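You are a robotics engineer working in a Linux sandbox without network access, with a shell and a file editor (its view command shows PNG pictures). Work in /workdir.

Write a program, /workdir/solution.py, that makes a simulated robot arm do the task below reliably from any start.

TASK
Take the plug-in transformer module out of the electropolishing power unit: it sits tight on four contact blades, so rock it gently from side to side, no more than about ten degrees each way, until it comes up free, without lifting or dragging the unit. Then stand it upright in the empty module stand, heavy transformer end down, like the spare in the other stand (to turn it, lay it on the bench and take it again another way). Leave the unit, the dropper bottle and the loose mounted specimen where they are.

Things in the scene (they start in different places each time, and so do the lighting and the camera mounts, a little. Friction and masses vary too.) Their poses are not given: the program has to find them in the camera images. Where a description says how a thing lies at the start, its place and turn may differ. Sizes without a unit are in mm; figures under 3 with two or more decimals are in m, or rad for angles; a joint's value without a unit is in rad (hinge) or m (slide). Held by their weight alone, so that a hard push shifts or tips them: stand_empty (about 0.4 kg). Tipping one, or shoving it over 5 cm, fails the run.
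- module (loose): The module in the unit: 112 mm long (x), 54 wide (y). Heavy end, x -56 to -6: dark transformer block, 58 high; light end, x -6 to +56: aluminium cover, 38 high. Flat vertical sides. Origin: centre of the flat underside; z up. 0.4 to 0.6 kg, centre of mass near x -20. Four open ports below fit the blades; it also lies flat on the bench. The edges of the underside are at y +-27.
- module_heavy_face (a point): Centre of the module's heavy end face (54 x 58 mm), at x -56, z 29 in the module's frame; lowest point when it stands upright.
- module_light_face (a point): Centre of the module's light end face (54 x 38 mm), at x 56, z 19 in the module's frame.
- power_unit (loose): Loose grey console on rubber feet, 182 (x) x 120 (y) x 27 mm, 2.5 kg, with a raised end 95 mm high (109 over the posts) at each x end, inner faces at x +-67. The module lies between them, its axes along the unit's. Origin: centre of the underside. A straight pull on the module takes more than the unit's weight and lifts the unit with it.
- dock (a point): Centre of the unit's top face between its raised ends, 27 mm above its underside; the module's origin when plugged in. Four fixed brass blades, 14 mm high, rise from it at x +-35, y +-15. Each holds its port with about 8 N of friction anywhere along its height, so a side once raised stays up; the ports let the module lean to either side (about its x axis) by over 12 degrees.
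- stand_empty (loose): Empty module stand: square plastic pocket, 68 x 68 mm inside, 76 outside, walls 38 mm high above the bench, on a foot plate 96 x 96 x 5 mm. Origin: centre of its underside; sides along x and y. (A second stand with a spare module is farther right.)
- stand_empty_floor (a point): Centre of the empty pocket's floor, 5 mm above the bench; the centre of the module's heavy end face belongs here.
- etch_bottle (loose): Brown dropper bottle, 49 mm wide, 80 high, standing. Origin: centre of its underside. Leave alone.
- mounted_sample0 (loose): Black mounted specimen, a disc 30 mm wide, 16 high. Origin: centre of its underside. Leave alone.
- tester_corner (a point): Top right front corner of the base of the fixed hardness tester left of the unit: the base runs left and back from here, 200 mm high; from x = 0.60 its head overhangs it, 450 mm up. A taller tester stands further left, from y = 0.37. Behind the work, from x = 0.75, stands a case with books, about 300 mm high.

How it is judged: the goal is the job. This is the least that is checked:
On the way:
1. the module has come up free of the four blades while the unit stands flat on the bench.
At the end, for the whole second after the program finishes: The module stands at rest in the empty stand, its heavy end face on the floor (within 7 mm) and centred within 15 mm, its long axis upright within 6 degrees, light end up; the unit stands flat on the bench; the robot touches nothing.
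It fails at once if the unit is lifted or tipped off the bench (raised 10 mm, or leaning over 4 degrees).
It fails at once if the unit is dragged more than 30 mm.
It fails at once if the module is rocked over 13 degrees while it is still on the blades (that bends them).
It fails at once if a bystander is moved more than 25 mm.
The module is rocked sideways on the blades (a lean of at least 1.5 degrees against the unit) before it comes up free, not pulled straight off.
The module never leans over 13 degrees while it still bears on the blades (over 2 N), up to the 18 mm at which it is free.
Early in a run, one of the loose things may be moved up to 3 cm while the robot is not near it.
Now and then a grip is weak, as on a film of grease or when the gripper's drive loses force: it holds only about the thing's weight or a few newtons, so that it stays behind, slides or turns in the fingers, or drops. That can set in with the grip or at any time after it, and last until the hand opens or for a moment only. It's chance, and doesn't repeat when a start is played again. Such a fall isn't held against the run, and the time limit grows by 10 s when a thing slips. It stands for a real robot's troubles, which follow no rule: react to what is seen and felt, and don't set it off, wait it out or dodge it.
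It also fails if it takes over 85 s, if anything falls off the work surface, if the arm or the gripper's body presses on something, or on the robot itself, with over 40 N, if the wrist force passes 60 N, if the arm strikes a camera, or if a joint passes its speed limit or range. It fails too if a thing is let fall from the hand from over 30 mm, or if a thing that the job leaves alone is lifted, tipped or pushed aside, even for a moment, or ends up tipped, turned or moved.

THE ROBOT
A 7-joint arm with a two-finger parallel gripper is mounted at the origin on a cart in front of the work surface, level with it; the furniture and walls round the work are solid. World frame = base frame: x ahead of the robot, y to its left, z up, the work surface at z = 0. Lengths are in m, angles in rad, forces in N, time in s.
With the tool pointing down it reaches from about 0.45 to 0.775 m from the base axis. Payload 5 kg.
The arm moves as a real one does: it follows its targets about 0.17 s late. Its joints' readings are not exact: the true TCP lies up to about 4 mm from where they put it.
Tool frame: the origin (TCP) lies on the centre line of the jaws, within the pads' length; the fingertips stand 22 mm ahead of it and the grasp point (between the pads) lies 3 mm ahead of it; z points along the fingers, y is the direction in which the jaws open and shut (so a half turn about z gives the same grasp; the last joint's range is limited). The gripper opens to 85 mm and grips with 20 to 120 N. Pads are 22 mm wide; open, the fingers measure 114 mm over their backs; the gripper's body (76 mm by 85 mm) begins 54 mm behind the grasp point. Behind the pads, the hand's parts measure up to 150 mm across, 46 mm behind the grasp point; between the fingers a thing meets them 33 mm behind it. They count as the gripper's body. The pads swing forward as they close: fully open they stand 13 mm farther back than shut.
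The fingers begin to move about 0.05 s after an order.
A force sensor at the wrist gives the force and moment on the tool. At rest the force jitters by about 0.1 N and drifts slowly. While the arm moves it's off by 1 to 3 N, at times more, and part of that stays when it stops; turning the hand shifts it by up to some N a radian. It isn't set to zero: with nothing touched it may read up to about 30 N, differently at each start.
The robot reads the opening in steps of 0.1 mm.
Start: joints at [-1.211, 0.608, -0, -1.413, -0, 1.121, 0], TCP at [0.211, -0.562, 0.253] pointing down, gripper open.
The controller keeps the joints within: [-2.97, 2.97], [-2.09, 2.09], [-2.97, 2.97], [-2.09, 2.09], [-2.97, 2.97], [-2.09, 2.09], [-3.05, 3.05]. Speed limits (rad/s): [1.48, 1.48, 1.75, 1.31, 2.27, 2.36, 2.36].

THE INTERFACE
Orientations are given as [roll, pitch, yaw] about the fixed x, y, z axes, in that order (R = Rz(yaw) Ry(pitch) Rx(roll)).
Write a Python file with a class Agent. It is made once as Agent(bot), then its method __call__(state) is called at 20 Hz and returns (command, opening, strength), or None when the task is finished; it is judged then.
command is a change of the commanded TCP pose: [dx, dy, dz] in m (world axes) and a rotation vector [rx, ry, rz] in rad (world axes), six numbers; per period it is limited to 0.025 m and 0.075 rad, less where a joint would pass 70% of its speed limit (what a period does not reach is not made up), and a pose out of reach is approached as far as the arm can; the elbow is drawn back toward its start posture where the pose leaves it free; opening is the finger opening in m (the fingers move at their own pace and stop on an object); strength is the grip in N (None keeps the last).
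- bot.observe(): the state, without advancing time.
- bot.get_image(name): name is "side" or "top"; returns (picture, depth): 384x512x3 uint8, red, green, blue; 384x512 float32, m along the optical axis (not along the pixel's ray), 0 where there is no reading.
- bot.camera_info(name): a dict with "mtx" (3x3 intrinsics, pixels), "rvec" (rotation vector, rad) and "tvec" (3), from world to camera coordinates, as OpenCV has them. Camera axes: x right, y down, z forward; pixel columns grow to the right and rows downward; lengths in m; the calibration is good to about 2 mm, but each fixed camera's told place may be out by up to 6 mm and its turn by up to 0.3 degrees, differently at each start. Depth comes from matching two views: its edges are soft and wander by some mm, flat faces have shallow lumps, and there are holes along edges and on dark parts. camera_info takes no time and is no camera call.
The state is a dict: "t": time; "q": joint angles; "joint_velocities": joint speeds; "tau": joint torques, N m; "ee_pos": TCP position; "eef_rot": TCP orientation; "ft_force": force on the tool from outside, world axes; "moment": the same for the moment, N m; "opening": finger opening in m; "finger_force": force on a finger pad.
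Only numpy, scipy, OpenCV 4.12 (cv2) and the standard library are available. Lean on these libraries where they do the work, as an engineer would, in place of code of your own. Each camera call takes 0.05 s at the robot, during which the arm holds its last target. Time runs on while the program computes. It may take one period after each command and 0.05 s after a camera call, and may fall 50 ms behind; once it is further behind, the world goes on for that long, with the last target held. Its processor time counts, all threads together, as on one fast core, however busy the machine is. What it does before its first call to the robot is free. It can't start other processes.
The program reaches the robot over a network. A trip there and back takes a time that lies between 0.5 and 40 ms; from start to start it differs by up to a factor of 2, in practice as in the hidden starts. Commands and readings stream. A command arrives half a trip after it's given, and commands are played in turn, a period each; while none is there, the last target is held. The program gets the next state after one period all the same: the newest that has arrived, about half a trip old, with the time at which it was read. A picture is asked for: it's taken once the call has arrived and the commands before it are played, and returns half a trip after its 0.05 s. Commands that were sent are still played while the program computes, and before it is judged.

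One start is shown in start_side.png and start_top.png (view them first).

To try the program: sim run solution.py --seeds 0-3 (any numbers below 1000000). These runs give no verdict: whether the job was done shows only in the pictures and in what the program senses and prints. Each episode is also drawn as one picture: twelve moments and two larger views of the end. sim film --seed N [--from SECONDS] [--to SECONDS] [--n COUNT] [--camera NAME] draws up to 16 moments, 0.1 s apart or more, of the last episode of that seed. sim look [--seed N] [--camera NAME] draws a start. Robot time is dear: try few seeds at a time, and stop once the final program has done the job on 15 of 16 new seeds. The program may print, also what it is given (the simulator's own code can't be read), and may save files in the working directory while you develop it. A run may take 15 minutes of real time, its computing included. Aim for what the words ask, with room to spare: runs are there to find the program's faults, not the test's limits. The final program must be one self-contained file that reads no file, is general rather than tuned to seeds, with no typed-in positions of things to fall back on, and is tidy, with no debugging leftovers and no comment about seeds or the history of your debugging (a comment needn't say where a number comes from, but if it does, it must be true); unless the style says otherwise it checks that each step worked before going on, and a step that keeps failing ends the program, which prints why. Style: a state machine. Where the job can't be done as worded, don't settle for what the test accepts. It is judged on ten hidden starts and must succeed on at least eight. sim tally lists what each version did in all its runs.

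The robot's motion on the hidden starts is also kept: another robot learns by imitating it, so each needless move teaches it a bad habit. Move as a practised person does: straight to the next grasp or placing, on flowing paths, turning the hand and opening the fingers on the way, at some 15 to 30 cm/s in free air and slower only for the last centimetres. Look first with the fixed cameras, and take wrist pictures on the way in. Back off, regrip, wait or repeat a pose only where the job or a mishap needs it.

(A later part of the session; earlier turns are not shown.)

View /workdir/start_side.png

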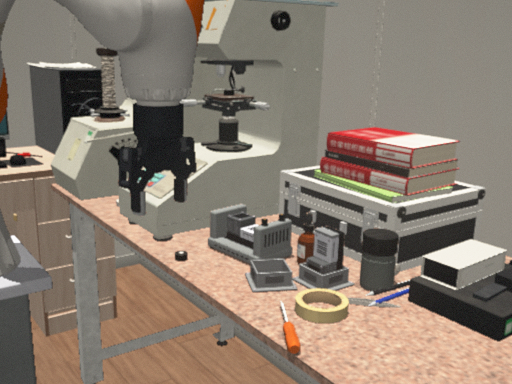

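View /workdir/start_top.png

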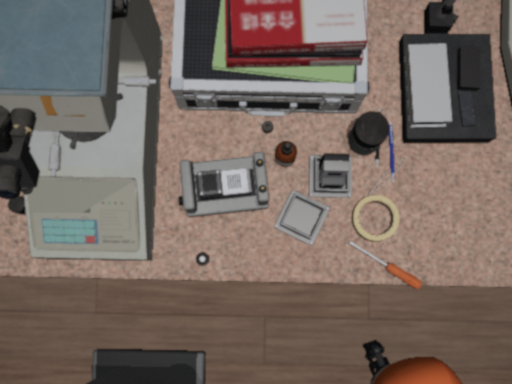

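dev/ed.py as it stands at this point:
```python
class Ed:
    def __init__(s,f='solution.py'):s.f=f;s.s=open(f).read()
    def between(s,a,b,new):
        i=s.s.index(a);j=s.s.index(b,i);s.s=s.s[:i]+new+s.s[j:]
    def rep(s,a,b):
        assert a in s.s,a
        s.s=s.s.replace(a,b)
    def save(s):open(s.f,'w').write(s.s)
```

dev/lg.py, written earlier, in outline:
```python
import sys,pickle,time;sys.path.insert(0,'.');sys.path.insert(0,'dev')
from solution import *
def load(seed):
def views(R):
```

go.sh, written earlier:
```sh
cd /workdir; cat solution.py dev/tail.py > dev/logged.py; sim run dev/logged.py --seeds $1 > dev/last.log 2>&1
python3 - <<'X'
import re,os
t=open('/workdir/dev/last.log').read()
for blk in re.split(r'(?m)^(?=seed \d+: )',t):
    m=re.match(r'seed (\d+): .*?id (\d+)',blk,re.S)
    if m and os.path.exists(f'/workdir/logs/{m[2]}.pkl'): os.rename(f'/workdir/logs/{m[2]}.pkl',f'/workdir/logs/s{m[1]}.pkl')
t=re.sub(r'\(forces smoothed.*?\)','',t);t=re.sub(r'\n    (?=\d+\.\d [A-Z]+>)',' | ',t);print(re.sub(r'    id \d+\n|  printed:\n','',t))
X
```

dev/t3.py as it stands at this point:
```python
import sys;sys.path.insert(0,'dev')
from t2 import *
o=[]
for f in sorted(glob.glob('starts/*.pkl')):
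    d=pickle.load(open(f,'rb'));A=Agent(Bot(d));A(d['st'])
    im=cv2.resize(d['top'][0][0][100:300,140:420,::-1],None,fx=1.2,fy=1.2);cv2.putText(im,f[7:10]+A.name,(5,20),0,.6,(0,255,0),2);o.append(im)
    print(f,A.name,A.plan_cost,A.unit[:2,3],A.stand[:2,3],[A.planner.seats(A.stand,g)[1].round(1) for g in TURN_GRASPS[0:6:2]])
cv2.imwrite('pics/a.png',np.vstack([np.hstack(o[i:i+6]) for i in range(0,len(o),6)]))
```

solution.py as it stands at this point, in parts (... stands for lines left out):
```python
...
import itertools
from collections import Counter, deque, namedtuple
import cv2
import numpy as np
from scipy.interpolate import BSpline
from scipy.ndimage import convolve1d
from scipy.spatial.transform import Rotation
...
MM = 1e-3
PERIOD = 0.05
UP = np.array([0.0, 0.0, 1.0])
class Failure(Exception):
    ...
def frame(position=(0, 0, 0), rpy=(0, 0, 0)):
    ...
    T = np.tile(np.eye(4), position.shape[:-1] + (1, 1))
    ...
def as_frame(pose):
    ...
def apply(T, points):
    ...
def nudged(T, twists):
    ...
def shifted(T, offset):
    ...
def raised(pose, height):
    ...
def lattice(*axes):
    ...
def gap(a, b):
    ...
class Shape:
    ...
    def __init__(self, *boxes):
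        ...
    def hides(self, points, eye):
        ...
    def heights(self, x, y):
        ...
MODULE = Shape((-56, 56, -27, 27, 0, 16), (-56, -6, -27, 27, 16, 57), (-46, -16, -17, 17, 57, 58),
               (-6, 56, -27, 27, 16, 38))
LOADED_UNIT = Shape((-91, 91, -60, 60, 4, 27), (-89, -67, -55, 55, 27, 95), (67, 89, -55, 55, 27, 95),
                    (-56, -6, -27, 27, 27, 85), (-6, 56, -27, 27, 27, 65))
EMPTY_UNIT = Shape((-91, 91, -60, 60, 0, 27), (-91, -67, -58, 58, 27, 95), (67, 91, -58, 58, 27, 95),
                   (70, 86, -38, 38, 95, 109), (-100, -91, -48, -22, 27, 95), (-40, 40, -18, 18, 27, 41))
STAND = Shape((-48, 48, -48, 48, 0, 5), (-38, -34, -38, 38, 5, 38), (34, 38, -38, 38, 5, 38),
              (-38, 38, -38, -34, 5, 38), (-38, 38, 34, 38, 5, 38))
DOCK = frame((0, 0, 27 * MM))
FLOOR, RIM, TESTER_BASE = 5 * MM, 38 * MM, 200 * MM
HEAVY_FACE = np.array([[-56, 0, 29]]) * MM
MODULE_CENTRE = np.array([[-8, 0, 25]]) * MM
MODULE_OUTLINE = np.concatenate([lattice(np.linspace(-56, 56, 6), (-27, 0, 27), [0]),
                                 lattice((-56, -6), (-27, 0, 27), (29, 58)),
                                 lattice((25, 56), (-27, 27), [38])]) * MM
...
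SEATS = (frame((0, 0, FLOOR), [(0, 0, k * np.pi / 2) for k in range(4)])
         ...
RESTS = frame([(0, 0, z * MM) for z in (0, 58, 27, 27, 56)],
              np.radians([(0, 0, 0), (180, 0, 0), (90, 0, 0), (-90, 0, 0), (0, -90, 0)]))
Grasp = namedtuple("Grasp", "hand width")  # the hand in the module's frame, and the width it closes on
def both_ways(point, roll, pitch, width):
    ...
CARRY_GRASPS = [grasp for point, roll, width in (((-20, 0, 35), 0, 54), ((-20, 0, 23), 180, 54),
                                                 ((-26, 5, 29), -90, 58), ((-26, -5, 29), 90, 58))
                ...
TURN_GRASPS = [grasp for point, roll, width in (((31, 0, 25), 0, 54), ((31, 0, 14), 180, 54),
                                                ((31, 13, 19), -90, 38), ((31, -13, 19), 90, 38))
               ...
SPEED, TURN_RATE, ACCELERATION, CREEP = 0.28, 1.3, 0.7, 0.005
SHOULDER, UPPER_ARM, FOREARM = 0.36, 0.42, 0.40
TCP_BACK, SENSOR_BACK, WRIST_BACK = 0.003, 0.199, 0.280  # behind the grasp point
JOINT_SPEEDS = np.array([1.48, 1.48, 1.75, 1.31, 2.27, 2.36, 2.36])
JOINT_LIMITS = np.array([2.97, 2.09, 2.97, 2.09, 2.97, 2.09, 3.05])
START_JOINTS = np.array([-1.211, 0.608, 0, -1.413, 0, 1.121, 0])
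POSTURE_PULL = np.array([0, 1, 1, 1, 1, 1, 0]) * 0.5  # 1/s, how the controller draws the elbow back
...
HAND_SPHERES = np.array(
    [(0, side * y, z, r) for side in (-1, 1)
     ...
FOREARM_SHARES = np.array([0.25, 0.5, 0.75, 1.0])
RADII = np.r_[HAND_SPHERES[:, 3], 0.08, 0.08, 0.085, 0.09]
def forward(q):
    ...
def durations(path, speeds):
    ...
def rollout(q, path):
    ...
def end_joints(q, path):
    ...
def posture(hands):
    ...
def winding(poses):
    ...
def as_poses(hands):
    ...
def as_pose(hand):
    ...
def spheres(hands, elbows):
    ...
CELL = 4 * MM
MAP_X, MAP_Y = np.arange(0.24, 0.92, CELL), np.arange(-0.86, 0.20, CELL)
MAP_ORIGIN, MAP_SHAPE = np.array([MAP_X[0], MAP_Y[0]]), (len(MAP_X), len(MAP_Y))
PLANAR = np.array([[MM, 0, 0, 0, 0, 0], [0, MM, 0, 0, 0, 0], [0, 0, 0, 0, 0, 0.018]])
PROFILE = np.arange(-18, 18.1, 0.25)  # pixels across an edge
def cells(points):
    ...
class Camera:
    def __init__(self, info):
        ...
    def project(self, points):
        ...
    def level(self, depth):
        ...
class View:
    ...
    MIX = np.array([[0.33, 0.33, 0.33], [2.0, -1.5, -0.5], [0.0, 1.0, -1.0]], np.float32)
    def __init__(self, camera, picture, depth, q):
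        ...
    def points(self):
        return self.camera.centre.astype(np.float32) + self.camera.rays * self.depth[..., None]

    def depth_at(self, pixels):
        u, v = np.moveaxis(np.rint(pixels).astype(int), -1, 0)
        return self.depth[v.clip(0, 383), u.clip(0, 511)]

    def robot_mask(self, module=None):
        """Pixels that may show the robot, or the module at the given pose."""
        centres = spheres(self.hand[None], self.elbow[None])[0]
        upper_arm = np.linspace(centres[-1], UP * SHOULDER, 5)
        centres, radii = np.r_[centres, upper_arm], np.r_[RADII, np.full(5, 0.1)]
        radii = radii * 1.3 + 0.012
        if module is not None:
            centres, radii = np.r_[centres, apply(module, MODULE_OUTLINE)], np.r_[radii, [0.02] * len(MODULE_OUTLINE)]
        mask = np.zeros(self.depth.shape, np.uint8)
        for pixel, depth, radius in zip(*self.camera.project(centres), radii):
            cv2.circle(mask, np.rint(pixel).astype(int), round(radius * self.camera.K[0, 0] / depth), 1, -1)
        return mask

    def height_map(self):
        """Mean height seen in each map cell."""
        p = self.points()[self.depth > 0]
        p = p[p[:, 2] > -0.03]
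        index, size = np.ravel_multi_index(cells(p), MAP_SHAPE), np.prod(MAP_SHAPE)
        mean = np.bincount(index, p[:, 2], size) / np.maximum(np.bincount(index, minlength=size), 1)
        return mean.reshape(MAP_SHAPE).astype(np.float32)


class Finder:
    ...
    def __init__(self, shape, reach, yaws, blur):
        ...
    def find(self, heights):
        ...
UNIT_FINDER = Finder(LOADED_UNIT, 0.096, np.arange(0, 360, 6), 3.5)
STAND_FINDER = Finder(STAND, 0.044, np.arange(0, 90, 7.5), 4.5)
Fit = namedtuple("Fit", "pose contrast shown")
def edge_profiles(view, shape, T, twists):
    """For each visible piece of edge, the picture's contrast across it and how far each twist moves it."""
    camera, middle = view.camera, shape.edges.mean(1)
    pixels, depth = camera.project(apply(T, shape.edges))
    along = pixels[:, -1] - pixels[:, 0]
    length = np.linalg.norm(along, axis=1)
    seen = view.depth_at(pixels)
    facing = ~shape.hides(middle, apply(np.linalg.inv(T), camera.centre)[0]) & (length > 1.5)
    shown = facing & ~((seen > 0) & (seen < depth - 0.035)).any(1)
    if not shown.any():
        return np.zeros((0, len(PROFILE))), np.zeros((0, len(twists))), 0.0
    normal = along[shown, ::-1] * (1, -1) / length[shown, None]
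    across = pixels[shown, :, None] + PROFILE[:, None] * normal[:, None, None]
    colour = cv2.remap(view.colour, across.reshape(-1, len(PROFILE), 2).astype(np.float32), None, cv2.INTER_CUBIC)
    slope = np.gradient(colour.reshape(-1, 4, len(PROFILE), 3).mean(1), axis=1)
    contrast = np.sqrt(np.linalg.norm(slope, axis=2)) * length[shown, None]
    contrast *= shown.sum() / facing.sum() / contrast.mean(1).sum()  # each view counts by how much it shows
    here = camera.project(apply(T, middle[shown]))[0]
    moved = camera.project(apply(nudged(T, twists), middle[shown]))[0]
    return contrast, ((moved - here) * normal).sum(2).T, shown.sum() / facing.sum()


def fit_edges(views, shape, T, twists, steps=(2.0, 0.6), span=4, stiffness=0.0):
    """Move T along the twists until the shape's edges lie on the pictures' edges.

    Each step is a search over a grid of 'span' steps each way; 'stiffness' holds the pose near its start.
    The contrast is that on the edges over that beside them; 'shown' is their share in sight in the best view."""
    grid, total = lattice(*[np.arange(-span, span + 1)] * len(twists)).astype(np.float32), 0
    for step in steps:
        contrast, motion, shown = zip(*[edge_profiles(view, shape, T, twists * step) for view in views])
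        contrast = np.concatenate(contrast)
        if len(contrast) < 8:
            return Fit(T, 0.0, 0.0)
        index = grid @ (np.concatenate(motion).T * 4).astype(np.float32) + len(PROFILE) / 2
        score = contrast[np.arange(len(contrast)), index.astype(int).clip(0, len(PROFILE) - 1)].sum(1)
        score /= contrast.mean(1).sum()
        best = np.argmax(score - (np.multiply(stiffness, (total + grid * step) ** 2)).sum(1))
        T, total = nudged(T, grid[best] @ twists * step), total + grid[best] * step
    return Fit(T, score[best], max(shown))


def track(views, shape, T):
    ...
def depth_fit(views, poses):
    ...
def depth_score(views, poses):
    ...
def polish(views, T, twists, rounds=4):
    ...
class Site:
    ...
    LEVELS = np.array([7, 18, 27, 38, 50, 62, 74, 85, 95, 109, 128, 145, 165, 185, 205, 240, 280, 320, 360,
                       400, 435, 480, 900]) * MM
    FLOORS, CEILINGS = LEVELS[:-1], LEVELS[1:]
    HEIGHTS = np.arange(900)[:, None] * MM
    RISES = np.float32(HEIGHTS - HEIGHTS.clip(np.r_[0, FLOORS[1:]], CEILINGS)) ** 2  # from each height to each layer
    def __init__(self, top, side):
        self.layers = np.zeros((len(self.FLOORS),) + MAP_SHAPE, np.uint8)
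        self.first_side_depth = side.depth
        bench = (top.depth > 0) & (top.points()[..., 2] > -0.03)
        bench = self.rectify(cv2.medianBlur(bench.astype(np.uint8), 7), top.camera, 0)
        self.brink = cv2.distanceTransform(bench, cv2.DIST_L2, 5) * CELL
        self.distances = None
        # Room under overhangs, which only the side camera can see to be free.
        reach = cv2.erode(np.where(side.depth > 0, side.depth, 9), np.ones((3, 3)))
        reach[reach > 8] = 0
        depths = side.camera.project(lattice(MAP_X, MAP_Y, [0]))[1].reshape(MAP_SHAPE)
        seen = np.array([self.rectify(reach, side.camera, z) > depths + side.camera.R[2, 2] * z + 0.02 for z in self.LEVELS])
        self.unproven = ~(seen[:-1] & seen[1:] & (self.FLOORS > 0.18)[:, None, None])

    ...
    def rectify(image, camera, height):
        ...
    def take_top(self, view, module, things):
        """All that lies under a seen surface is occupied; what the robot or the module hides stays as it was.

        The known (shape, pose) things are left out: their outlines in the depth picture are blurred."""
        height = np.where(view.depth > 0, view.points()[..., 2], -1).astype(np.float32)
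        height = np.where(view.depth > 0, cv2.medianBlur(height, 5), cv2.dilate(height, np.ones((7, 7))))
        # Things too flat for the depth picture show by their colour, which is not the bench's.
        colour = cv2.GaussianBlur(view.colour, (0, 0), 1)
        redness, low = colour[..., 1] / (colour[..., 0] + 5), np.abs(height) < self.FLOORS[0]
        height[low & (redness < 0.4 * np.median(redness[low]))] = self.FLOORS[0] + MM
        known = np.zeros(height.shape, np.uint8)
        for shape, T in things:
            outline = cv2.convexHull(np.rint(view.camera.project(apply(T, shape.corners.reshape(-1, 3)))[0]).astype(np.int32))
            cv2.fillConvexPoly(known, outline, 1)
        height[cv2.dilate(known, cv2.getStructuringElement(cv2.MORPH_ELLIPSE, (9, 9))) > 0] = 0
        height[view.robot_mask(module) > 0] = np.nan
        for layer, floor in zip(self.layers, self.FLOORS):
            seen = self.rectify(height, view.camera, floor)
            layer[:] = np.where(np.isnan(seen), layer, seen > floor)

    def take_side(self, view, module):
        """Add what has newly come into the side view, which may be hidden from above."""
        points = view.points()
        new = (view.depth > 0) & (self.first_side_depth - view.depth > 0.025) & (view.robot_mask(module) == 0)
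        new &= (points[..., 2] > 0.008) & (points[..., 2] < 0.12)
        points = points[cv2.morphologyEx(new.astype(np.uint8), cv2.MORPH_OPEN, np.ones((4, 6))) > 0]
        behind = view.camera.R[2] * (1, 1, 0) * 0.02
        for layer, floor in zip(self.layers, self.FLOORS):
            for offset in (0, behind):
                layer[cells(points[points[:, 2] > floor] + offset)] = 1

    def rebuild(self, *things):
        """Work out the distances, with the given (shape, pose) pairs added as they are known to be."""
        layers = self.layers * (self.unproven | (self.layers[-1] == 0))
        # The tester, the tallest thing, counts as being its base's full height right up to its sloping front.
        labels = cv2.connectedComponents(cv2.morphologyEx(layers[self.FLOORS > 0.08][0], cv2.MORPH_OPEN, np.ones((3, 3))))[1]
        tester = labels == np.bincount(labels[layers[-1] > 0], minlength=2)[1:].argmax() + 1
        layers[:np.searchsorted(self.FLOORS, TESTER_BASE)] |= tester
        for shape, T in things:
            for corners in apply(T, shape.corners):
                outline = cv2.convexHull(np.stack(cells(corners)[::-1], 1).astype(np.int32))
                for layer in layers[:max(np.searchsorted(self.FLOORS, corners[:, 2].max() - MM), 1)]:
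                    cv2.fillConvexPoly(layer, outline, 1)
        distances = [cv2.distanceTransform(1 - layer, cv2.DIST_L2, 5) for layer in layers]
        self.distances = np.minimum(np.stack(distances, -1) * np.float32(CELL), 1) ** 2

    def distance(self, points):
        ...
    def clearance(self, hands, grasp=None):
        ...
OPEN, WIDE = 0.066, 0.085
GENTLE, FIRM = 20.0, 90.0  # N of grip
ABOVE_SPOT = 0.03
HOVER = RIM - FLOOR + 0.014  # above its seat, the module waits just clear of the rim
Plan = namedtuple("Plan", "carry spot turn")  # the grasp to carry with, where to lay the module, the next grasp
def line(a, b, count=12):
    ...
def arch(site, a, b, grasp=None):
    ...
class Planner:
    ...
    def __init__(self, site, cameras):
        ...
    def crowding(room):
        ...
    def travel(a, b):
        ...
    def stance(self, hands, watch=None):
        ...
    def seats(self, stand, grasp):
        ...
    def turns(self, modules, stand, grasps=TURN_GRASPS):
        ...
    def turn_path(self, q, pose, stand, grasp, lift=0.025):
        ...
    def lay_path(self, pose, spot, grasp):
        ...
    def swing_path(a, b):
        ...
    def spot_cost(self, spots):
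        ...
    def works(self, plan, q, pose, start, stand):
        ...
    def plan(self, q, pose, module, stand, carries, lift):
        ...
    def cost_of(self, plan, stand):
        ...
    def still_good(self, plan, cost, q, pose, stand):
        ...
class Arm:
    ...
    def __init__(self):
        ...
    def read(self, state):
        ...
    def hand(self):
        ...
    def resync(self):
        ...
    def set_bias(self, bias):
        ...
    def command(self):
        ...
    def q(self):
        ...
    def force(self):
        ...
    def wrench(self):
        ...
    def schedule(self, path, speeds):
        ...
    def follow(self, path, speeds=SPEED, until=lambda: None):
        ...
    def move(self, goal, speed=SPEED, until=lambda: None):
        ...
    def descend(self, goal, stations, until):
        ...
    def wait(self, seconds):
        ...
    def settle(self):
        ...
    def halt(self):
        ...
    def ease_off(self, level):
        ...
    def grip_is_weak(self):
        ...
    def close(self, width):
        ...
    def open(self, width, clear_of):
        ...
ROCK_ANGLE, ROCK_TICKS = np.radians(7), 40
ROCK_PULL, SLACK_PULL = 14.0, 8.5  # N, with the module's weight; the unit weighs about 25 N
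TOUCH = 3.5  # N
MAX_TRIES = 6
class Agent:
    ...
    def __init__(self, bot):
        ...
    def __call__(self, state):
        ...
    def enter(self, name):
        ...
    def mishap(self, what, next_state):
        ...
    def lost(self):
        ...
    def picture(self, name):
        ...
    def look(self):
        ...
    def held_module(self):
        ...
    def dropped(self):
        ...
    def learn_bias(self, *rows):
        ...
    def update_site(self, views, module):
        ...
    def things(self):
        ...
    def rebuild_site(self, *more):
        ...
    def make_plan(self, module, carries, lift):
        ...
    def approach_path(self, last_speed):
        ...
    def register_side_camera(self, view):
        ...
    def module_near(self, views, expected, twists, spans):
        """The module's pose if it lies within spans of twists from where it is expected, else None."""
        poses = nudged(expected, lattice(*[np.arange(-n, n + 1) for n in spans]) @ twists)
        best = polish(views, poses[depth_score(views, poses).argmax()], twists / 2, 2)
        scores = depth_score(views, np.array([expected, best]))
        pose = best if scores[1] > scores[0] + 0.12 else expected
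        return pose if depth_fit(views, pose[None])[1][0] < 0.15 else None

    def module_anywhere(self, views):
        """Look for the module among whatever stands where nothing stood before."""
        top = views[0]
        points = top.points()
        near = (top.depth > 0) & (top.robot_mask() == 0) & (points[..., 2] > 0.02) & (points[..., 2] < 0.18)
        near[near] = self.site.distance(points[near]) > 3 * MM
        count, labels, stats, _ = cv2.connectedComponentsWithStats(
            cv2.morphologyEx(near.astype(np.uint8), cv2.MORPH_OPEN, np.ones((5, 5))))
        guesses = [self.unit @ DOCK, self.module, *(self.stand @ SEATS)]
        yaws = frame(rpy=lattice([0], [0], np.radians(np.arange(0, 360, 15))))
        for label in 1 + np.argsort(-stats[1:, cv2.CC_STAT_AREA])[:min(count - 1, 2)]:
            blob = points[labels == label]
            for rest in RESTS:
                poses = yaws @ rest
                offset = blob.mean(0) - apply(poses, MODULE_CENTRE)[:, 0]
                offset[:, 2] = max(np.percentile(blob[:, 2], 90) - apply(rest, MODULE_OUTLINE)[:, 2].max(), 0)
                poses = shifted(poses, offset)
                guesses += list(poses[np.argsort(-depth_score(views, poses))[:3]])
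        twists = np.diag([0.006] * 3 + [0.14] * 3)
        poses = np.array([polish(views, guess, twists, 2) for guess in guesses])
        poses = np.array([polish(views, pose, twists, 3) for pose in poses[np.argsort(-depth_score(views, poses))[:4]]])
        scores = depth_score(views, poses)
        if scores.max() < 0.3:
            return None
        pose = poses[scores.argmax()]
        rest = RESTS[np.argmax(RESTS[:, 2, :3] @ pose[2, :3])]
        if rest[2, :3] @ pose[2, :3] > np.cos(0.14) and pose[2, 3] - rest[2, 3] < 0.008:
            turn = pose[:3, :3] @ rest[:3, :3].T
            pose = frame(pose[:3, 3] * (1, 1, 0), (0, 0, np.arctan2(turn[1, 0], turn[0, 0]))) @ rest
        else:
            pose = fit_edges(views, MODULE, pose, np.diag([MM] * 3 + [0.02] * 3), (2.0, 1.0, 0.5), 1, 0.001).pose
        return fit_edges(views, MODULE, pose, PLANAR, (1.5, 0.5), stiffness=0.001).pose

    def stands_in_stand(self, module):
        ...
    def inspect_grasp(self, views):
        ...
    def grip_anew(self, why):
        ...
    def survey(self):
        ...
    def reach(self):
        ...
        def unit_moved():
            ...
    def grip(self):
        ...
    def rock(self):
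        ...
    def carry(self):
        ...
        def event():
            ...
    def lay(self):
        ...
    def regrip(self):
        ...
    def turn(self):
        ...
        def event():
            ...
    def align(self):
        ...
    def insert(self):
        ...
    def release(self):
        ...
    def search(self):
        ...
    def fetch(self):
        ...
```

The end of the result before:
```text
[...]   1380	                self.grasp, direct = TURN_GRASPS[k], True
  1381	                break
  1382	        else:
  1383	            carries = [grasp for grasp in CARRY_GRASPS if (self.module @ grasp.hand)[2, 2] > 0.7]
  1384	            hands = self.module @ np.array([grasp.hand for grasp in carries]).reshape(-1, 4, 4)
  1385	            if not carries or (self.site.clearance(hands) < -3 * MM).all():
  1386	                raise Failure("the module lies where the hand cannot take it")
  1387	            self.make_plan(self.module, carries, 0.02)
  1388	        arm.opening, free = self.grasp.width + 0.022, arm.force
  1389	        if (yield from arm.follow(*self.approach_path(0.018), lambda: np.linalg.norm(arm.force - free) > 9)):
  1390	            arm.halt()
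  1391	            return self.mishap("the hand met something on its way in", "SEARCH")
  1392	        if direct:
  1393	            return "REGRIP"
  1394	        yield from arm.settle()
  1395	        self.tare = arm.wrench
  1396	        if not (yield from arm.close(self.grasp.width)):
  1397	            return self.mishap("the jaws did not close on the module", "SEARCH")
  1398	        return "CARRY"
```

```bash
cd /workdir && cp solution.py dev/v_before.py && python3 - <<'X'
import sys;sys.path.insert(0,'dev')
from ed import Ed
e=Ed()
e.rep("""    contrast = np.sqrt(np.linalg.norm(slope, axis=2)) * length[shown, None]
""","""    contrast = np.sqrt(np.linalg.norm(slope, axis=2) + 1e-6) * length[shown, None]
""")
e.rep("self.first_side_depth = side.depth","self.first_depths = {view.camera: view.depth for view in (top, side)}")
e.between("    def take_side(self","        points = points[cv2.morph","""    def newcomers(self, view, margin, module=None):
        \"\"\"Pixels that show something low on the bench, nearer by the margin than what the first picture showed.\"\"\"
        height = view.points()[..., 2]
        new = (view.depth > 0) & (self.first_depths[view.camera] - view.depth > margin)
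        return (new & (height > 0.008) & (height < 0.14) & (view.robot_mask(module) == 0)).astype(np.uint8)

    def take_side(self, view, module):
        \"\"\"Add what has newly come into the side view, which may be hidden from above.\"\"\"
""")
e.rep("points = points[cv2.morphologyEx(new.astype(np.uint8), cv2.MORPH_OPEN, np.ones((4, 6))) > 0]",
"new = cv2.morphologyEx(self.newcomers(view, 0.025, module), cv2.MORPH_OPEN, np.ones((4, 6)))\n        points = view.points()[new > 0]")
e.between("    def module_anywhere(self","        yaws = frame(rpy=lattice([0], [0], np.radians(np.arange(0, 360, 15))))",'''    def module_anywhere(self, views):
        """Look for the module in the unit, in the stand, and among whatever lies where nothing lay before."""
        points, new = views[0].points(), self.site.newcomers(views[0], 0.018)
        new[new > 0] = self.site.distance(points[new > 0]) > 0
        count, labels, stats, _ = cv2.connectedComponentsWithStats(
            cv2.morphologyEx(new, cv2.MORPH_OPEN, np.ones((5, 5))))
        guesses = [self.unit @ DOCK, *(self.stand @ SEATS)]
''')
e.rep("np.cos(0.14) and pose[2, 3] - rest[2, 3] < 0.008","np.cos(0.2) and apply(pose, MODULE_CENTRE)[0, 2] < apply(rest, MODULE_CENTRE)[0, 2] + 0.007")
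e.save()
X
cat > dev/t3.py <<'X'
import sys;sys.path.insert(0,'.');sys.path.insert(0,'dev')
from lg import *
import solution as S
class Bot:
    def __init__(s,R):s.R=R;s.P=[r for r in R if r[0]=='pic'];s.i=0;s.st=s.P[0][3]
    def camera_info(s,n):return s.R[0][1 if n=='top' else 2]
    def get_image(s,n):
        r=s.P[s.i];assert r[1]==n;s.i+=1;s.st=r[3];return r[4]
    def observe(s):return s.st
o=[]
for seed in sys.argv[1:]:
    R=load(seed);b=Bot(R);A=Agent(b);A(b.st)
    I=[i for i,r in enumerate(b.P) if r[2]=='SEARCH' and r[1]=='top']
    for i in I:
        b.i=i;b.st=b.P[i][3];A.arm.state=b.st;A.arm.resync();A.stand=b.P[i][8];A.unit=b.P[i][9];A.module=b.P[i][7];A.grasp=Grasp(*b.P[i][10])
        V=A.look()
        for v,r in zip(V,b.P[i:i+2]):v.picture=r[4][0]
        A.rebuild_site()
        t=time.time();m=A.module_anywhere(V);print(seed,round(time.time()-t,2),None if m is None else ((m[:3,3]*1e3).round(),Rotation.from_matrix(m[:3,:3]).as_euler('xyz',degrees=True).round(),depth_score(V,m[None])))
        if m is None: continue
        o.append(np.vstack([draw(v,[(MODULE,m,(0,255,0)),(STAND,A.stand,(0,0,255))],m[:3,3],4,50) for v in V]))
        A.module=m
        if A.stands_in_stand(m):print(' in stand');continue
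        A.update_site(V,m)
        try:
            t=time.time();g=A.fetch();next(g);print('  fetch ok',A.grasp.width,A.grasp.hand[:3,2],round(time.time()-t,2))
        except Failure as f:
            print('  ',f)
            hands=m@np.array([g.hand for g in CARRY_GRASPS]);print(hands[:,2,2],A.site.clearance(hands)*1e3,posture(hands)[1])
cv2.imwrite('pics/a.png',np.hstack(o))
X
OMP_NUM_THREADS=1 python3 dev/t3.py 16 17 19 23 26 27
```

View /workdir/pics/a.png

```text
16 0.11 None
17 0.14 (array([ 568., -331.,   43.]), array([ -1.,   2., 177.]), array([0.61]))
  fetch ok 0.054 [0. 0. 1.] 0.12
19 0.18 (array([ 611., -221.,    0.]), array([  0.,   0., 127.]), array([0.52]))
  fetch ok 0.054 [0. 0. 1.] 0.2
23 0.12 (array([ 451., -455.,   27.]), array([-90.,   0., 113.]), array([0.64]))
   the module lies where the hand cannot take it
[ 0.  0. -0. -0. -1. -1.  1.  1.] [ -6.34  -6.34 -66.   -66.   -82.   -82.    -6.05  -6.05] [ 0.36  0.36 -0.4  -0.4  -0.55 -0.55  0.76  0.76]
26 0.13 (array([ 473., -295.,   53.]), array([ 86., -33., 101.]), array([0.61]))
  fetch ok 0.038 [0.77 0.64 0.  ] 0.04
27 0.12 (array([ 508., -170.,   56.]), array([ 83., -90.,   0.]), array([0.62]))
 in stand
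<sys>:0: UserWarning: Gimbal lock detected. Setting third angle to zero since it is not possible to uniquely determine all angles.
```

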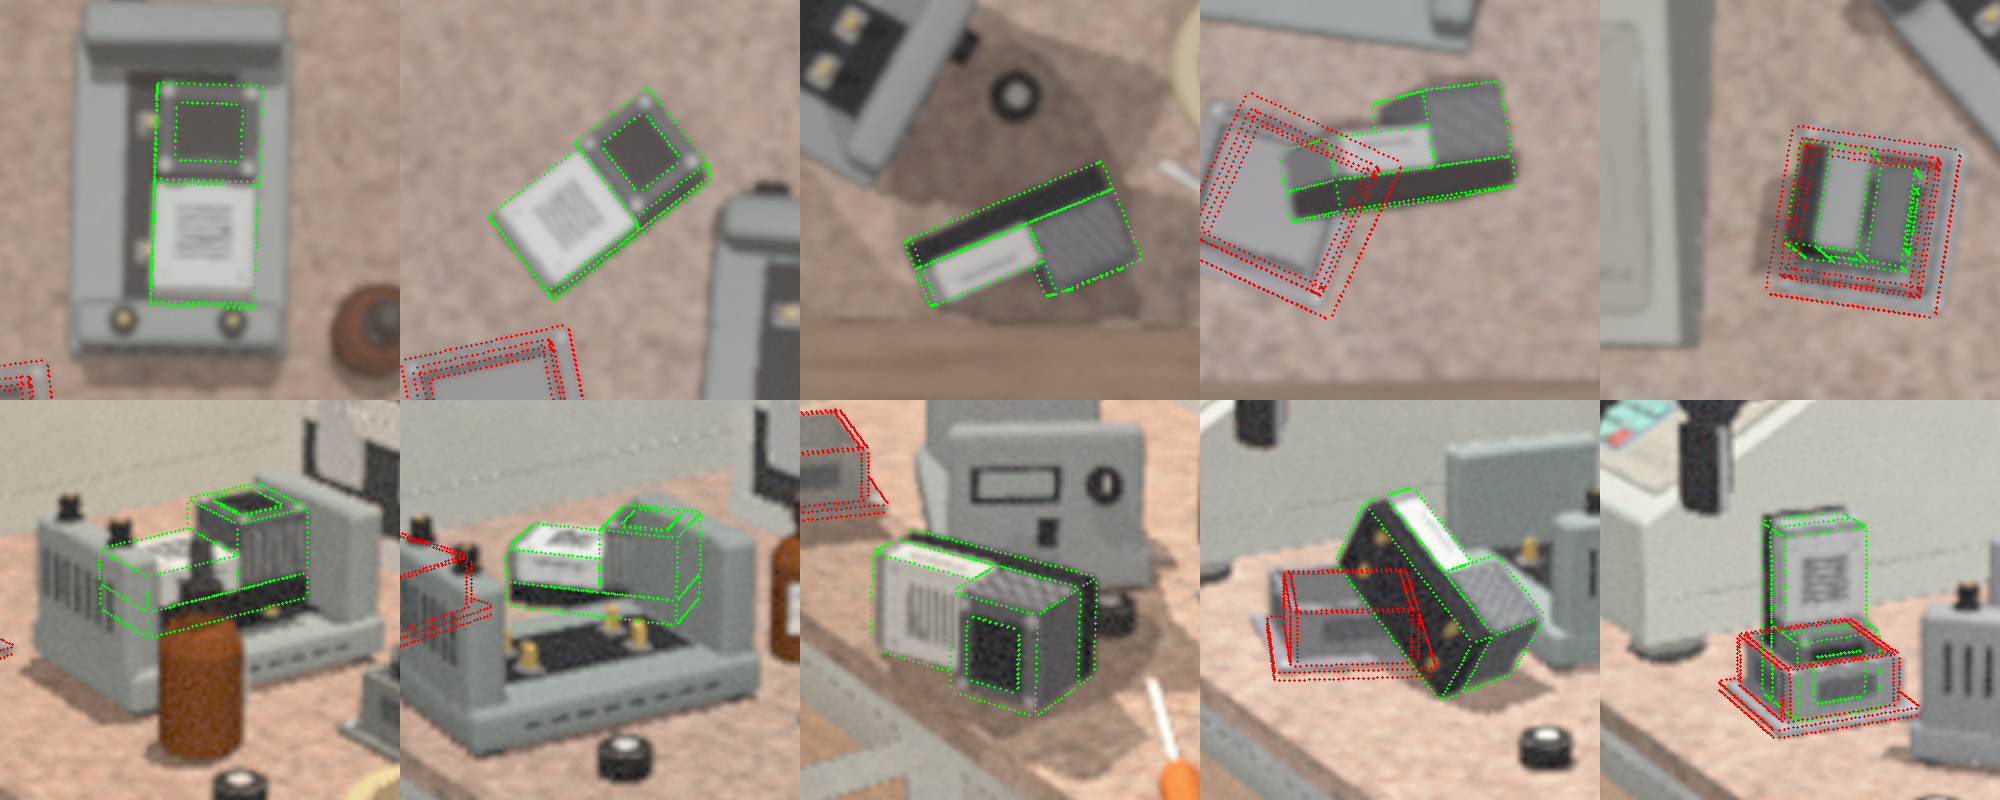

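```bash
cd /workdir && cat >> dev/t3.py <<'X'
if len(sys.argv)==2:
    h=hands[6:7];c=spheres(h,posture(h)[0])[0];print(np.c_[c*1e3,(A.site.distance(c)-RADII)*1e3].round())
    print(A.planner.turns(m[None],A.stand)[:,0])
    S_=A.site;hh=(S_.distances<=0).sum(2);im=cv2.applyColorMap((hh*14).astype('u1'),cv2.COLORMAP_TURBO);k=6;im=cv2.resize(im,None,fx=k,fy=k,interpolation=0)
    px=lambda p:tuple(np.rint(((p[:2]-MAP_ORIGIN)/CELL+.5)*k).astype(int)[::-1])
    for p in apply(m,MODULE_OUTLINE):cv2.circle(im,px(p),2,(255,255,255),-1)
    for p,r in list(zip(c,RADII))[:14]:cv2.circle(im,px(p),int(r/CELL*k),(0,255,255),1)
    cv2.imwrite('pics/a.png',im[::-1,::-1])
X
OMP_NUM_THREADS=1 python3 dev/t3.py 23
```

View /workdir/pics/a.png

```text
23 0.11 (array([ 451., -455.,   27.]), array([-90.,   0., 113.]), array([0.64]))
   the module lies where the hand cannot take it
[ 0.  0. -0. -0. -1. -1.  1.  1.] [ -6.34  -6.34 -66.   -66.   -82.   -82.    -6.05  -6.05] [ 0.36  0.36 -0.4  -0.4  -0.55 -0.55  0.76  0.76]
[[ 471. -475.   29.   16.]
 [ 471. -475.   45.   23.]
 [ 477. -472.   59.   28.]
 [ 485. -469.   71.   37.]
 [ 487. -468.   94.   42.]
 [ 488. -468.  117.   46.]
 [ 457. -481.   82.    9.]
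 [ 399. -506.   29.   -6.]
 [ 399. -506.   45.   -4.]
 [ 393. -508.   59.    6.]
 [ 385. -512.   71.   19.]
 [ 383. -513.   94.   32.]
 [ 382. -513.  117.   53.]
 [ 413. -500.   82.    1.]
 [ 465. -499.  104.   31.]
 [ 421. -518.  104.   29.]
 [ 449. -463.  104.   33.]
 [ 405. -481.  104.   29.]
 [ 435. -490.  129.   25.]
 [ 435. -490.  160.   57.]
 [ 435. -490.  210.   94.]
 [ 435. -490.  252.  121.]
 [ 435. -490.  312.  154.]
 [ 386. -435.  379.  218.]
 [ 336. -379.  446.  291.]
 [ 287. -323.  513.  294.]
 [ 238. -268.  579.  283.]]
[inf inf inf inf inf inf inf inf inf inf inf inf inf inf inf inf inf inf inf inf inf inf inf inf inf inf inf inf inf inf inf inf inf inf inf inf inf inf inf inf]
```

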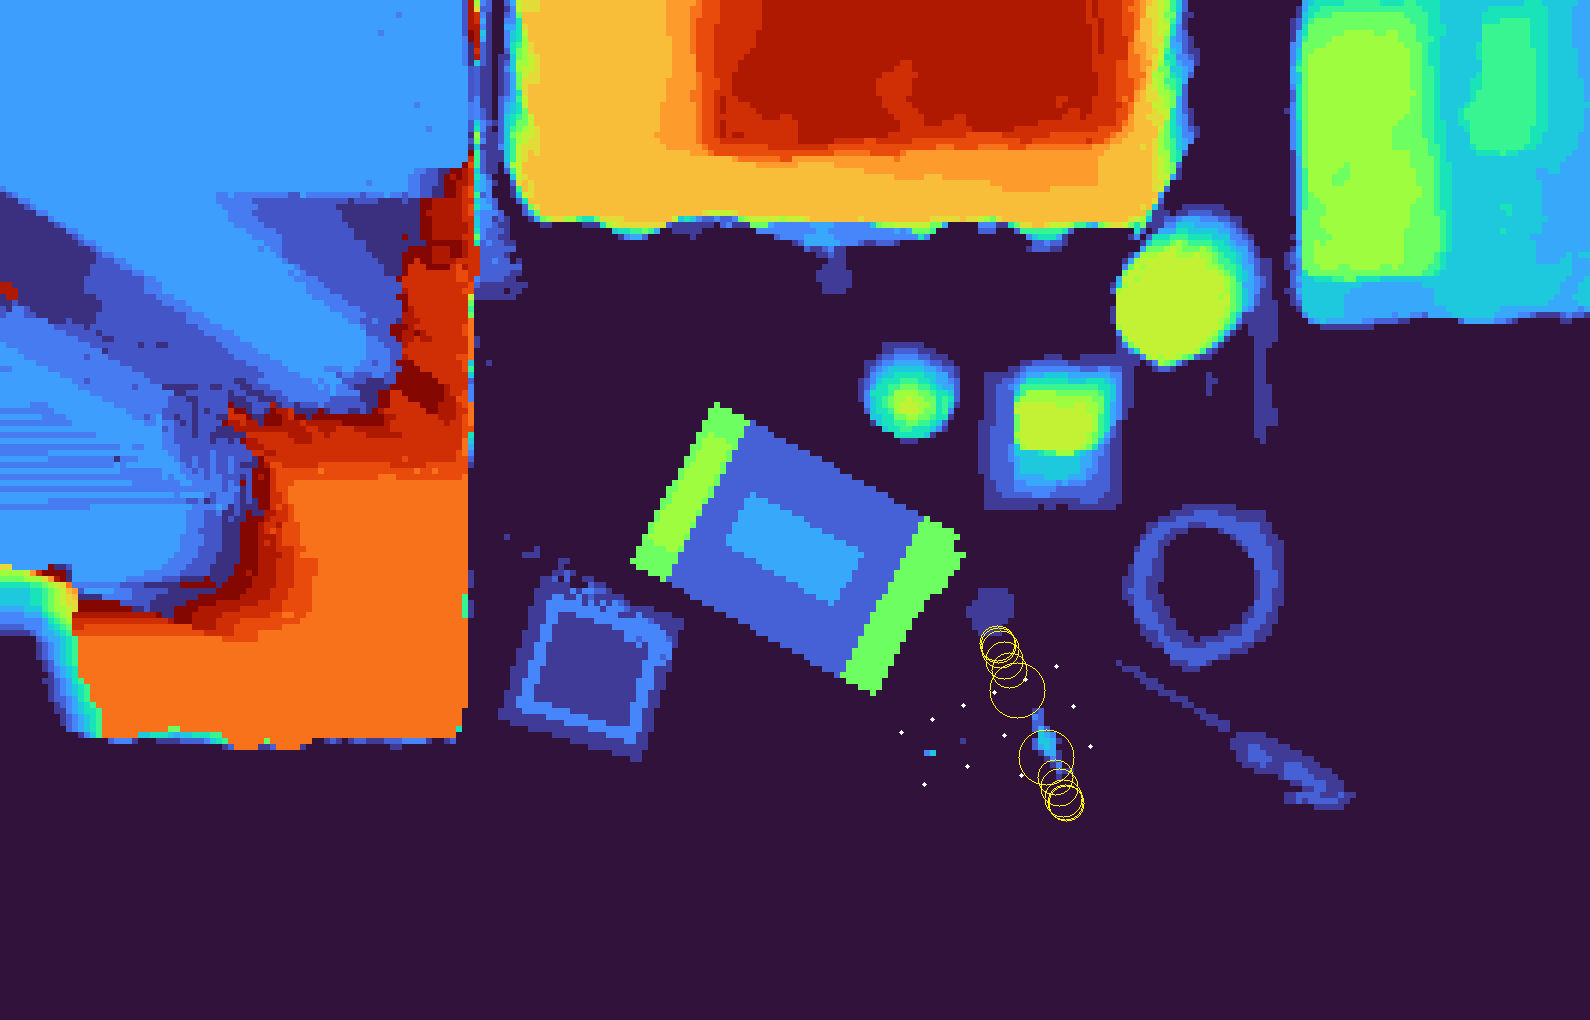

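```bash
cd /workdir && python3 - <<'X'
import sys;sys.path.insert(0,'dev')
from ed import Ed
e=Ed()
e.between("    def robot_mask(self","    def height_map",'''    def silhouette(self, shape, T, margin):
        """Pixels within a margin of pixels of the shape's convex outline."""
        corners = self.camera.project(apply(T, shape.corners.reshape(-1, 3)))[0]
        outline = cv2.convexHull(np.rint(corners).astype(np.int32))
        mask = cv2.fillConvexPoly(np.zeros(self.depth.shape, np.uint8), outline, 1)
        return cv2.polylines(mask, [outline], True, 1, 2 * margin)

    def robot_mask(self, module=None):
        """Pixels that may show the robot, or the module at the given pose."""
        centres = spheres(self.hand[None], self.elbow[None])[0]
        upper_arm = np.linspace(centres[-1], UP * SHOULDER, 5)
        centres, radii = np.r_[centres, upper_arm], np.r_[RADII, np.full(5, 0.1)] * 1.3 + 0.012
        mask = np.zeros(self.depth.shape, np.uint8) if module is None else self.silhouette(MODULE, module, 8)
        for pixel, depth, radius in zip(*self.camera.project(centres), radii):
            cv2.circle(mask, np.rint(pixel).astype(int), round(radius * self.camera.K[0, 0] / depth), 1, -1)
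        return mask

''')
e.between("        known = np.zeros(height.shape","        height[view.robot_mask(module) > 0]",'''        for shape, T in things:
            height[view.silhouette(shape, T, 4) > 0] = 0
''')
e.save()
X
python3 - <<'X'
import sys;sys.path.insert(0,'.');sys.path.insert(0,'dev')
from lg import *
for v in views(load(23))[:2]:
    print(v.name,0.02*v.camera.K[0,0]/v.camera.project(np.array([[.55,-.3,.03]]))[1])
X
OMP_NUM_THREADS=1 python3 dev/t3.py 16 17 19 23 26 27;  OMP_NUM_THREADS=1 python3 dev/t2.py
```

```text
top [9.02]
side [8.38]
16 0.11 None
17 0.13 (array([ 568., -331.,   43.]), array([ -1.,   2., 177.]), array([0.61]))
  fetch ok 0.054 [0. 0. 1.] 0.12
19 0.18 (array([ 611., -221.,    0.]), array([  0.,   0., 127.]), array([0.52]))
  fetch ok 0.054 [0. 0. 1.] 0.2
23 0.12 (array([ 451., -455.,   27.]), array([-90.,   0., 113.]), array([0.64]))
  fetch ok 0.058 [ 0. -1.  0.] 0.23
26 0.14 (array([ 473., -295.,   53.]), array([ 86., -33., 101.]), array([0.61]))
  fetch ok 0.038 [0.77 0.64 0.  ] 0.04
27 0.12 (array([ 508., -170.,   56.]), array([ 83., -90.,   0.]), array([0.62]))
 in stand
starts/s00.pkl 0.24 REACH   a 60.0 cost 5.2 clear [26. 29.] z 0.19 0.23 yaws [23. 36. 12.] [-1.8  1.5  0.9 -1.9 -0.1  0.5 -1.9] [-0.7  1.2  0.1 -0.7 -0.5  1.6 -0.8]
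starts/s01.pkl 0.26 REACH   a 22.0 cost 3.4 clear [28. 41.] z 0.17 0.16 yaws [-71. -96.  -7.] [-0.9  1.   0.1 -1.5  0.2  0.9  0.7] [-1.8  1.2  0.8 -1.7 -1.7 -0.4  0.4]
starts/s02.pkl 0.24 REACH   a 22.0 cost 7.5 clear [10. 18.] z 0.17 0.19 yaws [12. 84. 79.] [-0.7  1.4  0.5 -0.6 -0.1  1.4 -2. ] [ 0.   1.1 -0.6 -1.6 -1.   0.8 -0.8]
starts/s03.pkl 0.25 REACH   a 40.0 cost 3.0 clear [47. 27.] z 0.19 0.16 yaws [ -47.   12. -109.] [-1.6  1.2  0.8 -1.8 -0.1  0.2 -1.4] [-0.8  0.8  0.  -1.7  0.8  1.2  0.6]
starts/s04.pkl 0.23 REACH   a 50.0 cost 5.1 clear [60. 40.] z 0.21 0.19 yaws [ 55.  24. -17.] [-1.8  1.3  0.8 -1.7  0.2  0.5 -1.9] [-0.4  1.   0.  -1.2 -0.1  1.6 -0.1]
starts/s05.pkl 0.24 REACH   a 30.0 cost 7.5 clear [31. 40.] z 0.23 0.21 yaws [  43.   -0. -117.] [-1.5  1.   0.5 -1.7  0.1  0.3 -1.3] [-1.   0.9  0.1 -1.8  0.9  1.2  0.5]
starts/s06.pkl 0.23 REACH   a 40.0 cost 3.7 clear [35. 40.] z 0.17 0.16 yaws [  20. -156.  -99.] [-1.4  1.   0.5 -1.8  0.7  0.5  0.9] [-0.1  1.  -0.5 -1.5 -0.8  0.6  2. ]
starts/s07.pkl 0.29 REACH   a 40.0 cost 4.6 clear [30. 24.] z 0.17 0.15 yaws [-13.  72. 108.] [-0.3  1.1 -0.3 -1.4 -0.7  0.7 -1.1] [-0.9  1.   0.5 -1.4  0.2  1.5 -2.5]
starts/s08.pkl 0.2 REACH   a 40.0 cost 7.1 clear [31. 31.] z 0.17 0.16 yaws [-136.   12.   88.] [-1.7  1.2  0.8 -1.8 -0.1  0.3 -1.4] [-0.4  0.9 -0.2 -1.6 -1.3  0.7 -1. ]
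starts/s09.pkl 0.27 REACH   a 50.0 cost 9.2 clear [20. 40.] z 0.17 0.16 yaws [-45.  -0. 107.] [-1.9  1.3  0.9 -2.  -0.3 -0.1 -1.2] [-0.6  0.7  0.  -1.8 -1.4  0.4 -1.2]
starts/s10.pkl 0.2 REACH   a 40.0 cost 8.1 clear [23. 40.] z 0.19 0.21 yaws [  13. -156. -159.] [-1.5  1.   0.5 -1.9  0.7  0.4  0.9] [-0.4  1.3 -0.2 -0.7 -0.4  1.7  2.3]
starts/s11.pkl 0.28 REACH   a 22.0 cost 7.6 clear [15. 19.] z 0.17 0.23 yaws [-116.  -24.   69.] [-0.4  1.3  0.2 -0.7 -0.1  1.5  0.1] [-1.4  1.2  0.8 -1.7  0.3  1.1 -2.3]
starts/s12.pkl 0.21 REACH   a 30.0 cost 7.1 clear [31. 37.] z 0.21 0.16 yaws [-6. -0. 45.] [-1.5  1.   0.6 -1.9 -0.   0.1 -1.1] [-0.4  1.2 -0.2 -1.  -0.8  1.4 -0.9]
starts/s13.pkl 0.24 REACH   a 30.0 cost 6.3 clear [70. 27.] z 0.17 0.16 yaws [ -65.   -0. -118.] [-1.5  1.   0.6 -1.9 -0.1  0.2 -1.1] [-1.   0.9  0.2 -1.8  0.9  1.2  0.5]
starts/s14.pkl 0.23 REACH   a 40.0 cost 7.6 clear [31. 34.] z 0.21 0.23 yaws [ 33.  -0. -70.] [-1.6  1.2  0.7 -1.6  0.2  0.3 -1.5] [-0.7  1.   0.1 -1.3  0.4  1.6  0.5]
starts/s15.pkl 0.31 REACH   a 40.0 cost 5.8 clear [22. 17.] z 0.21 0.19 yaws [-179.   -0.  -83.] [-0.8  1.   0.4 -1.9 -0.3 -0.3 -0.3] [-0.8  1.   0.1 -1.4  0.5  1.5  0.5]
starts/s16.pkl 0.25 REACH   a 30.0 cost 6.8 clear [14. 19.] z 0.17 0.17 yaws [ -14.  -24. -135.] [-0.3  1.  -0.  -1.6 -0.1  0.1  0.2] [-1.   0.9  0.3 -1.6  1.1  1.   0.7]
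starts/s17.pkl 0.23 REACH   a 50.0 cost 7.9 clear [65. 30.] z 0.21 0.27 yaws [ -2.  12. -84.] [-1.9  1.3  0.9 -1.9 -0.   0.2 -1.7] [-0.9  0.8  0.3 -1.6  0.3  1.3  0.7]
starts/s18.pkl 0.3 REACH   a 30.0 cost 5.0 clear [18. 18.] z 0.19 0.21 yaws [-97.  24.  84.] [-0.9  1.1  0.6 -1.4 -0.   0.4 -1.1] [-0.2  0.9 -0.4 -1.7 -1.3  0.7 -0.7]
starts/s19.pkl 0.32 REACH   a 30.0 cost 5.4 clear [22. 13.] z 0.17 0.16 yaws [ -5.  -0. -79.] [-0.7  0.9  0.3 -1.9 -0.1 -0.1 -0.4] [-0.7  1.1  0.1 -1.3  0.5  1.7  0.5]
starts/s20.pkl 0.25 REACH   a 22.0 cost 7.5 clear [12. 41.] z 0.21 0.21 yaws [ -1. -96.  28.] [-0.6  1.4  0.1 -0.6  0.3  1.4  1.1] [-1.7  1.6  1.3 -1.4 -0.2  0.8 -1.6]
starts/s21.pkl 0.32 REACH   a 40.0 cost 3.0 clear [33. 19.] z 0.19 0.15 yaws [-150.  -96. -112.] [ 0.1  1.1 -0.7 -1.7 -0.3  0.3  1.7] [-1.   0.8  0.3 -1.8  0.7  1.   0.7]
starts/s22.pkl 0.28 REACH   a 60.0 cost 8.1 clear [ 5. 24.] z 0.19 0.23 yaws [-75.  24. -83.] [-1.4  1.6  1.1 -1.5 -0.1  0.2 -1.6] [-0.5  0.8 -0.1 -1.6  0.5  1.2  0.6]
starts/s23.pkl 0.24 REACH   a 40.0 cost 5.1 clear [67. 31.] z 0.17 0.21 yaws [-119.   -0. -107.] [-1.7  1.2  0.8 -1.7 -0.1  0.3 -1.4] [-0.9  0.8  0.2 -1.7  0.7  1.2  0.7]
<sys>:0: UserWarning: Gimbal lock detected. Setting third angle to zero since it is not possible to uniquely determine all angles.
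```

```bash
cd /workdir && awk 'length>120{print FILENAME":"NR": "$0}' solution.py; python3 - <<'X'
import ast,re
s=open('/workdir/solution.py').read()
names=set()
for n in ast.walk(ast.parse(s)):
    if isinstance(n,(ast.FunctionDef,ast.ClassDef)):names.add(n.name)
    if isinstance(n,ast.Name) and isinstance(n.ctx,ast.Store):names.add(n.id)
    if isinstance(n,ast.Attribute) and isinstance(n.ctx,ast.Store):names.add(n.attr)
    if isinstance(n,ast.arg):names.add(n.arg)
print([n for n in names if len(re.findall(r'\b'+n+r'\b',s))<2])
X
grep -n INJECT dev/last.log
```

```text
solution.py:471:         seen = np.array([self.rectify(reach, side.camera, z) > depths + side.camera.R[2, 2] * z + 0.02 for z in self.LEVELS])
solution.py:517:         labels = cv2.connectedComponents(cv2.morphologyEx(layers[self.FLOORS > 0.08][0], cv2.MORPH_OPEN, np.ones((3, 3))))[1]
solution.py:690:         base += np.max([self.stance(h) for h in (hands, midway, shifted(hands, UP * 0.06), shifted(hands, UP * 0.12))], 0)
solution.py:711:         return (self.spot_cost(spot) + self.stance(spot @ plan.carry.hand) + self.turns(spot, stand, [plan.turn])).item()
solution.py:795:         path, speeds = (np.concatenate([line(a, b, 7) for a, b in itertools.pairwise(values)]) for values in (poses, speeds))
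solution.py:1025:         if rest[2, :3] @ pose[2, :3] > np.cos(0.2) and apply(pose, MODULE_CENTRE)[0, 2] < apply(rest, MODULE_CENTRE)[0, 2] + 0.007:
['Agent', '__call__']
8:    INJECT ['TURN', 25, 2, 0.0545]
37:    INJECT ['TURN', 25, 2, 0.0545]
63:    INJECT ['TURN', 42, 4, 0.06]
85:    INJECT ['ALIGN', 3, 5, 0.06]
```

```bash
cd /workdir && python3 - <<'X'
import sys;sys.path.insert(0,'dev')
from ed import Ed
e=Ed()
e.rep("""        seen = np.array([self.rectify(reach, side.camera, z) > depths + side.camera.R[2, 2] * z + 0.02 for z in self.LEVELS])
""","""        seen = np.array([self.rectify(reach, side.camera, z) > depths + side.camera.R[2, 2] * z + 0.02
                         for z in self.LEVELS])
""")
e.rep("""        labels = cv2.connectedComponents(cv2.morphologyEx(layers[self.FLOORS > 0.08][0], cv2.MORPH_OPEN, np.ones((3, 3))))[1]
""","""        tall = cv2.morphologyEx(layers[self.FLOORS > 0.08][0], cv2.MORPH_OPEN, np.ones((3, 3)))
        labels = cv2.connectedComponents(tall)[1]
""")
e.rep("""        base += np.max([self.stance(h) for h in (hands, midway, shifted(hands, UP * 0.06), shifted(hands, UP * 0.12))], 0)
""","""        visited = hands, midway, shifted(hands, UP * 0.06), shifted(hands, UP * 0.12)
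        base += np.max([self.stance(frames) for frames in visited], 0)
""")
e.rep("""        return (self.spot_cost(spot) + self.stance(spot @ plan.carry.hand) + self.turns(spot, stand, [plan.turn])).item()
""","""        cost = self.spot_cost(spot) + self.stance(spot @ plan.carry.hand) + self.turns(spot, stand, [plan.turn])
        return cost.item()
""")
e.rep("""        path, speeds = (np.concatenate([line(a, b, 7) for a, b in itertools.pairwise(values)]) for values in (poses, speeds))
""","""        path, speeds = (np.concatenate([line(a, b, 7) for a, b in itertools.pairwise(values)])
                        for values in (poses, speeds))
""")
e.rep("""        if rest[2, :3] @ pose[2, :3] > np.cos(0.2) and apply(pose, MODULE_CENTRE)[0, 2] < apply(rest, MODULE_CENTRE)[0, 2] + 0.007:
""","""        if rest[2, :3] @ pose[2, :3] > np.cos(0.2) and apply(pose - rest, MODULE_CENTRE)[0, 2] < 0.007:
""")
e.rep("""    The contrast is that on the edges over that beside them; 'shown' is their share in sight in the best view.""",
"""    The fit's contrast is that on the edges over that beside them; 'shown' is their share in sight in the best view.""")
e.save()
X
awk 'length>120' solution.py; bash dev/go.sh 28-30 "('CARRY',36,4,.06),('TURN',22,4,.06)"
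```

```text
seed 28: stopped at 9.73 s: the force at the wrist passed 60 N (9.73 s, 0.46 s of it while the program computed)
  peaks : {'wrist_N': 64.2, 'joint_speed': 0.58}
    id 589586 | 0.0 BI>AS [-0.9  0.6]
      plan [ 0.432 -0.484] 132 a 30 cost 5.9 | 0.0 SURVEY>REACH
    INJECT ['CARRY', 36, 4, 0.06] | 3.4 REACH>GRIP | 0.0 BI>AS [-2.6  2.3] | 4.8 GRIP>ROCK | 7.2 ROCK>CARRY
    9.7 s, CARRY: the module is no longer in the hand; going to SEARCH. | 9.7 CARRY>SEARCH stand MOVED [-18.7  14.8] 0.0deg
seed 29: ran (35.48 s, 1.15 s of it while the program computed)
  peaks : {'wrist_N': 29.45, 'joint_speed': 0.58}
    id 465957 | 0.0 BI>AS [-2.2  1.5]
      plan [ 0.48  -0.372] 168 a 22 cost 3.1 | 0.0 SURVEY>REACH
    INJECT ['TURN', 22, 4, 0.06] | 3.7 REACH>GRIP | 0.0 BI>AS [-2.2  1.5] | 4.9 GRIP>ROCK | 8.4 ROCK>CARRY | 10.6 CARRY>LAY stand MOVED [-8.1 27.8] 0.0deg | 0.0 IN>HAND [0.1 0.7 1.3] 0.0  | 13.4 LAY>REGRIP w 5.6 | 0.0 BI>AS [-2.1  2.2] | 14.1 REGRIP>TURN
    15.6 s, TURN: the module is no longer in the hand; going to SEARCH. | 15.6 TURN>SEARCH | 0.0 FOU>ND [ 432. -324.    0.] [  0.   0. 120.] [0.63] | 18.1 SEARCH>FETCH
      plan [ 0.48  -0.372] 156 a 22 cost 2.1 | 22.8 FETCH>CARRY | 24.2 CARRY>LAY | 0.0 IN>HAND [-0.3  2.4  0. ] 0.0  | 27.1 LAY>REGRIP w 3.9 | 27.8 REGRIP>TURN | 30.3 TURN>ALIGN | 0.0 IN>HAND [-1.1  1.4  1.3] 0.0  | 30.5 ALIGN>INSERT shift [ 1.1 -1.4 -1.3] rot [0. 0. 0.] | 33.1 INSERT>RELEASE dz 0.1 F [-0.3 -1.3 13.4] | 34.0 RELEASE>DONE
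    Done: the module stands in the stand.
seed 30: ran (20.52 s, 0.74 s of it while the program computed)
  peaks : {'wrist_N': 14.99, 'joint_speed': 0.59}
    id 142249 | 0.0 BI>AS [-1.7  1.3]
      plan [ 0.576 -0.196] -36 a 22 cost 10.1 | 0.0 SURVEY>REACH
    INJECT ['TURN', 22, 4, 0.06] | 3.3 REACH>GRIP | 0.0 BI>AS [-4.3 -3. ] | 4.6 GRIP>ROCK | 7.8 ROCK>CARRY | 9.7 CARRY>LAY stand MOVED [17.  12.3] 1.0deg | 0.0 IN>HAND [-0.3  1.8  2.7] 0.0  | 12.9 LAY>REGRIP w 5.5 | 13.6 REGRIP>TURN
    15.1 s, TURN: the module is no longer in the hand; going to SEARCH. | 15.1 TURN>SEARCH | 0.0 FOU>ND [ 593. -175.   27.] [-90.   0.   2.] [0.65] | 18.8 SEARCH>FETCH
    Stopped in FETCH: the module lies where the hand cannot take it.
seed 28 drawn, picture: /workdir/pics/film_60_28.png
seed 29 drawn, picture: /workdir/pics/film_60_29.png
seed 30 drawn, picture: /workdir/pics/film_60_30.png
3 run
```

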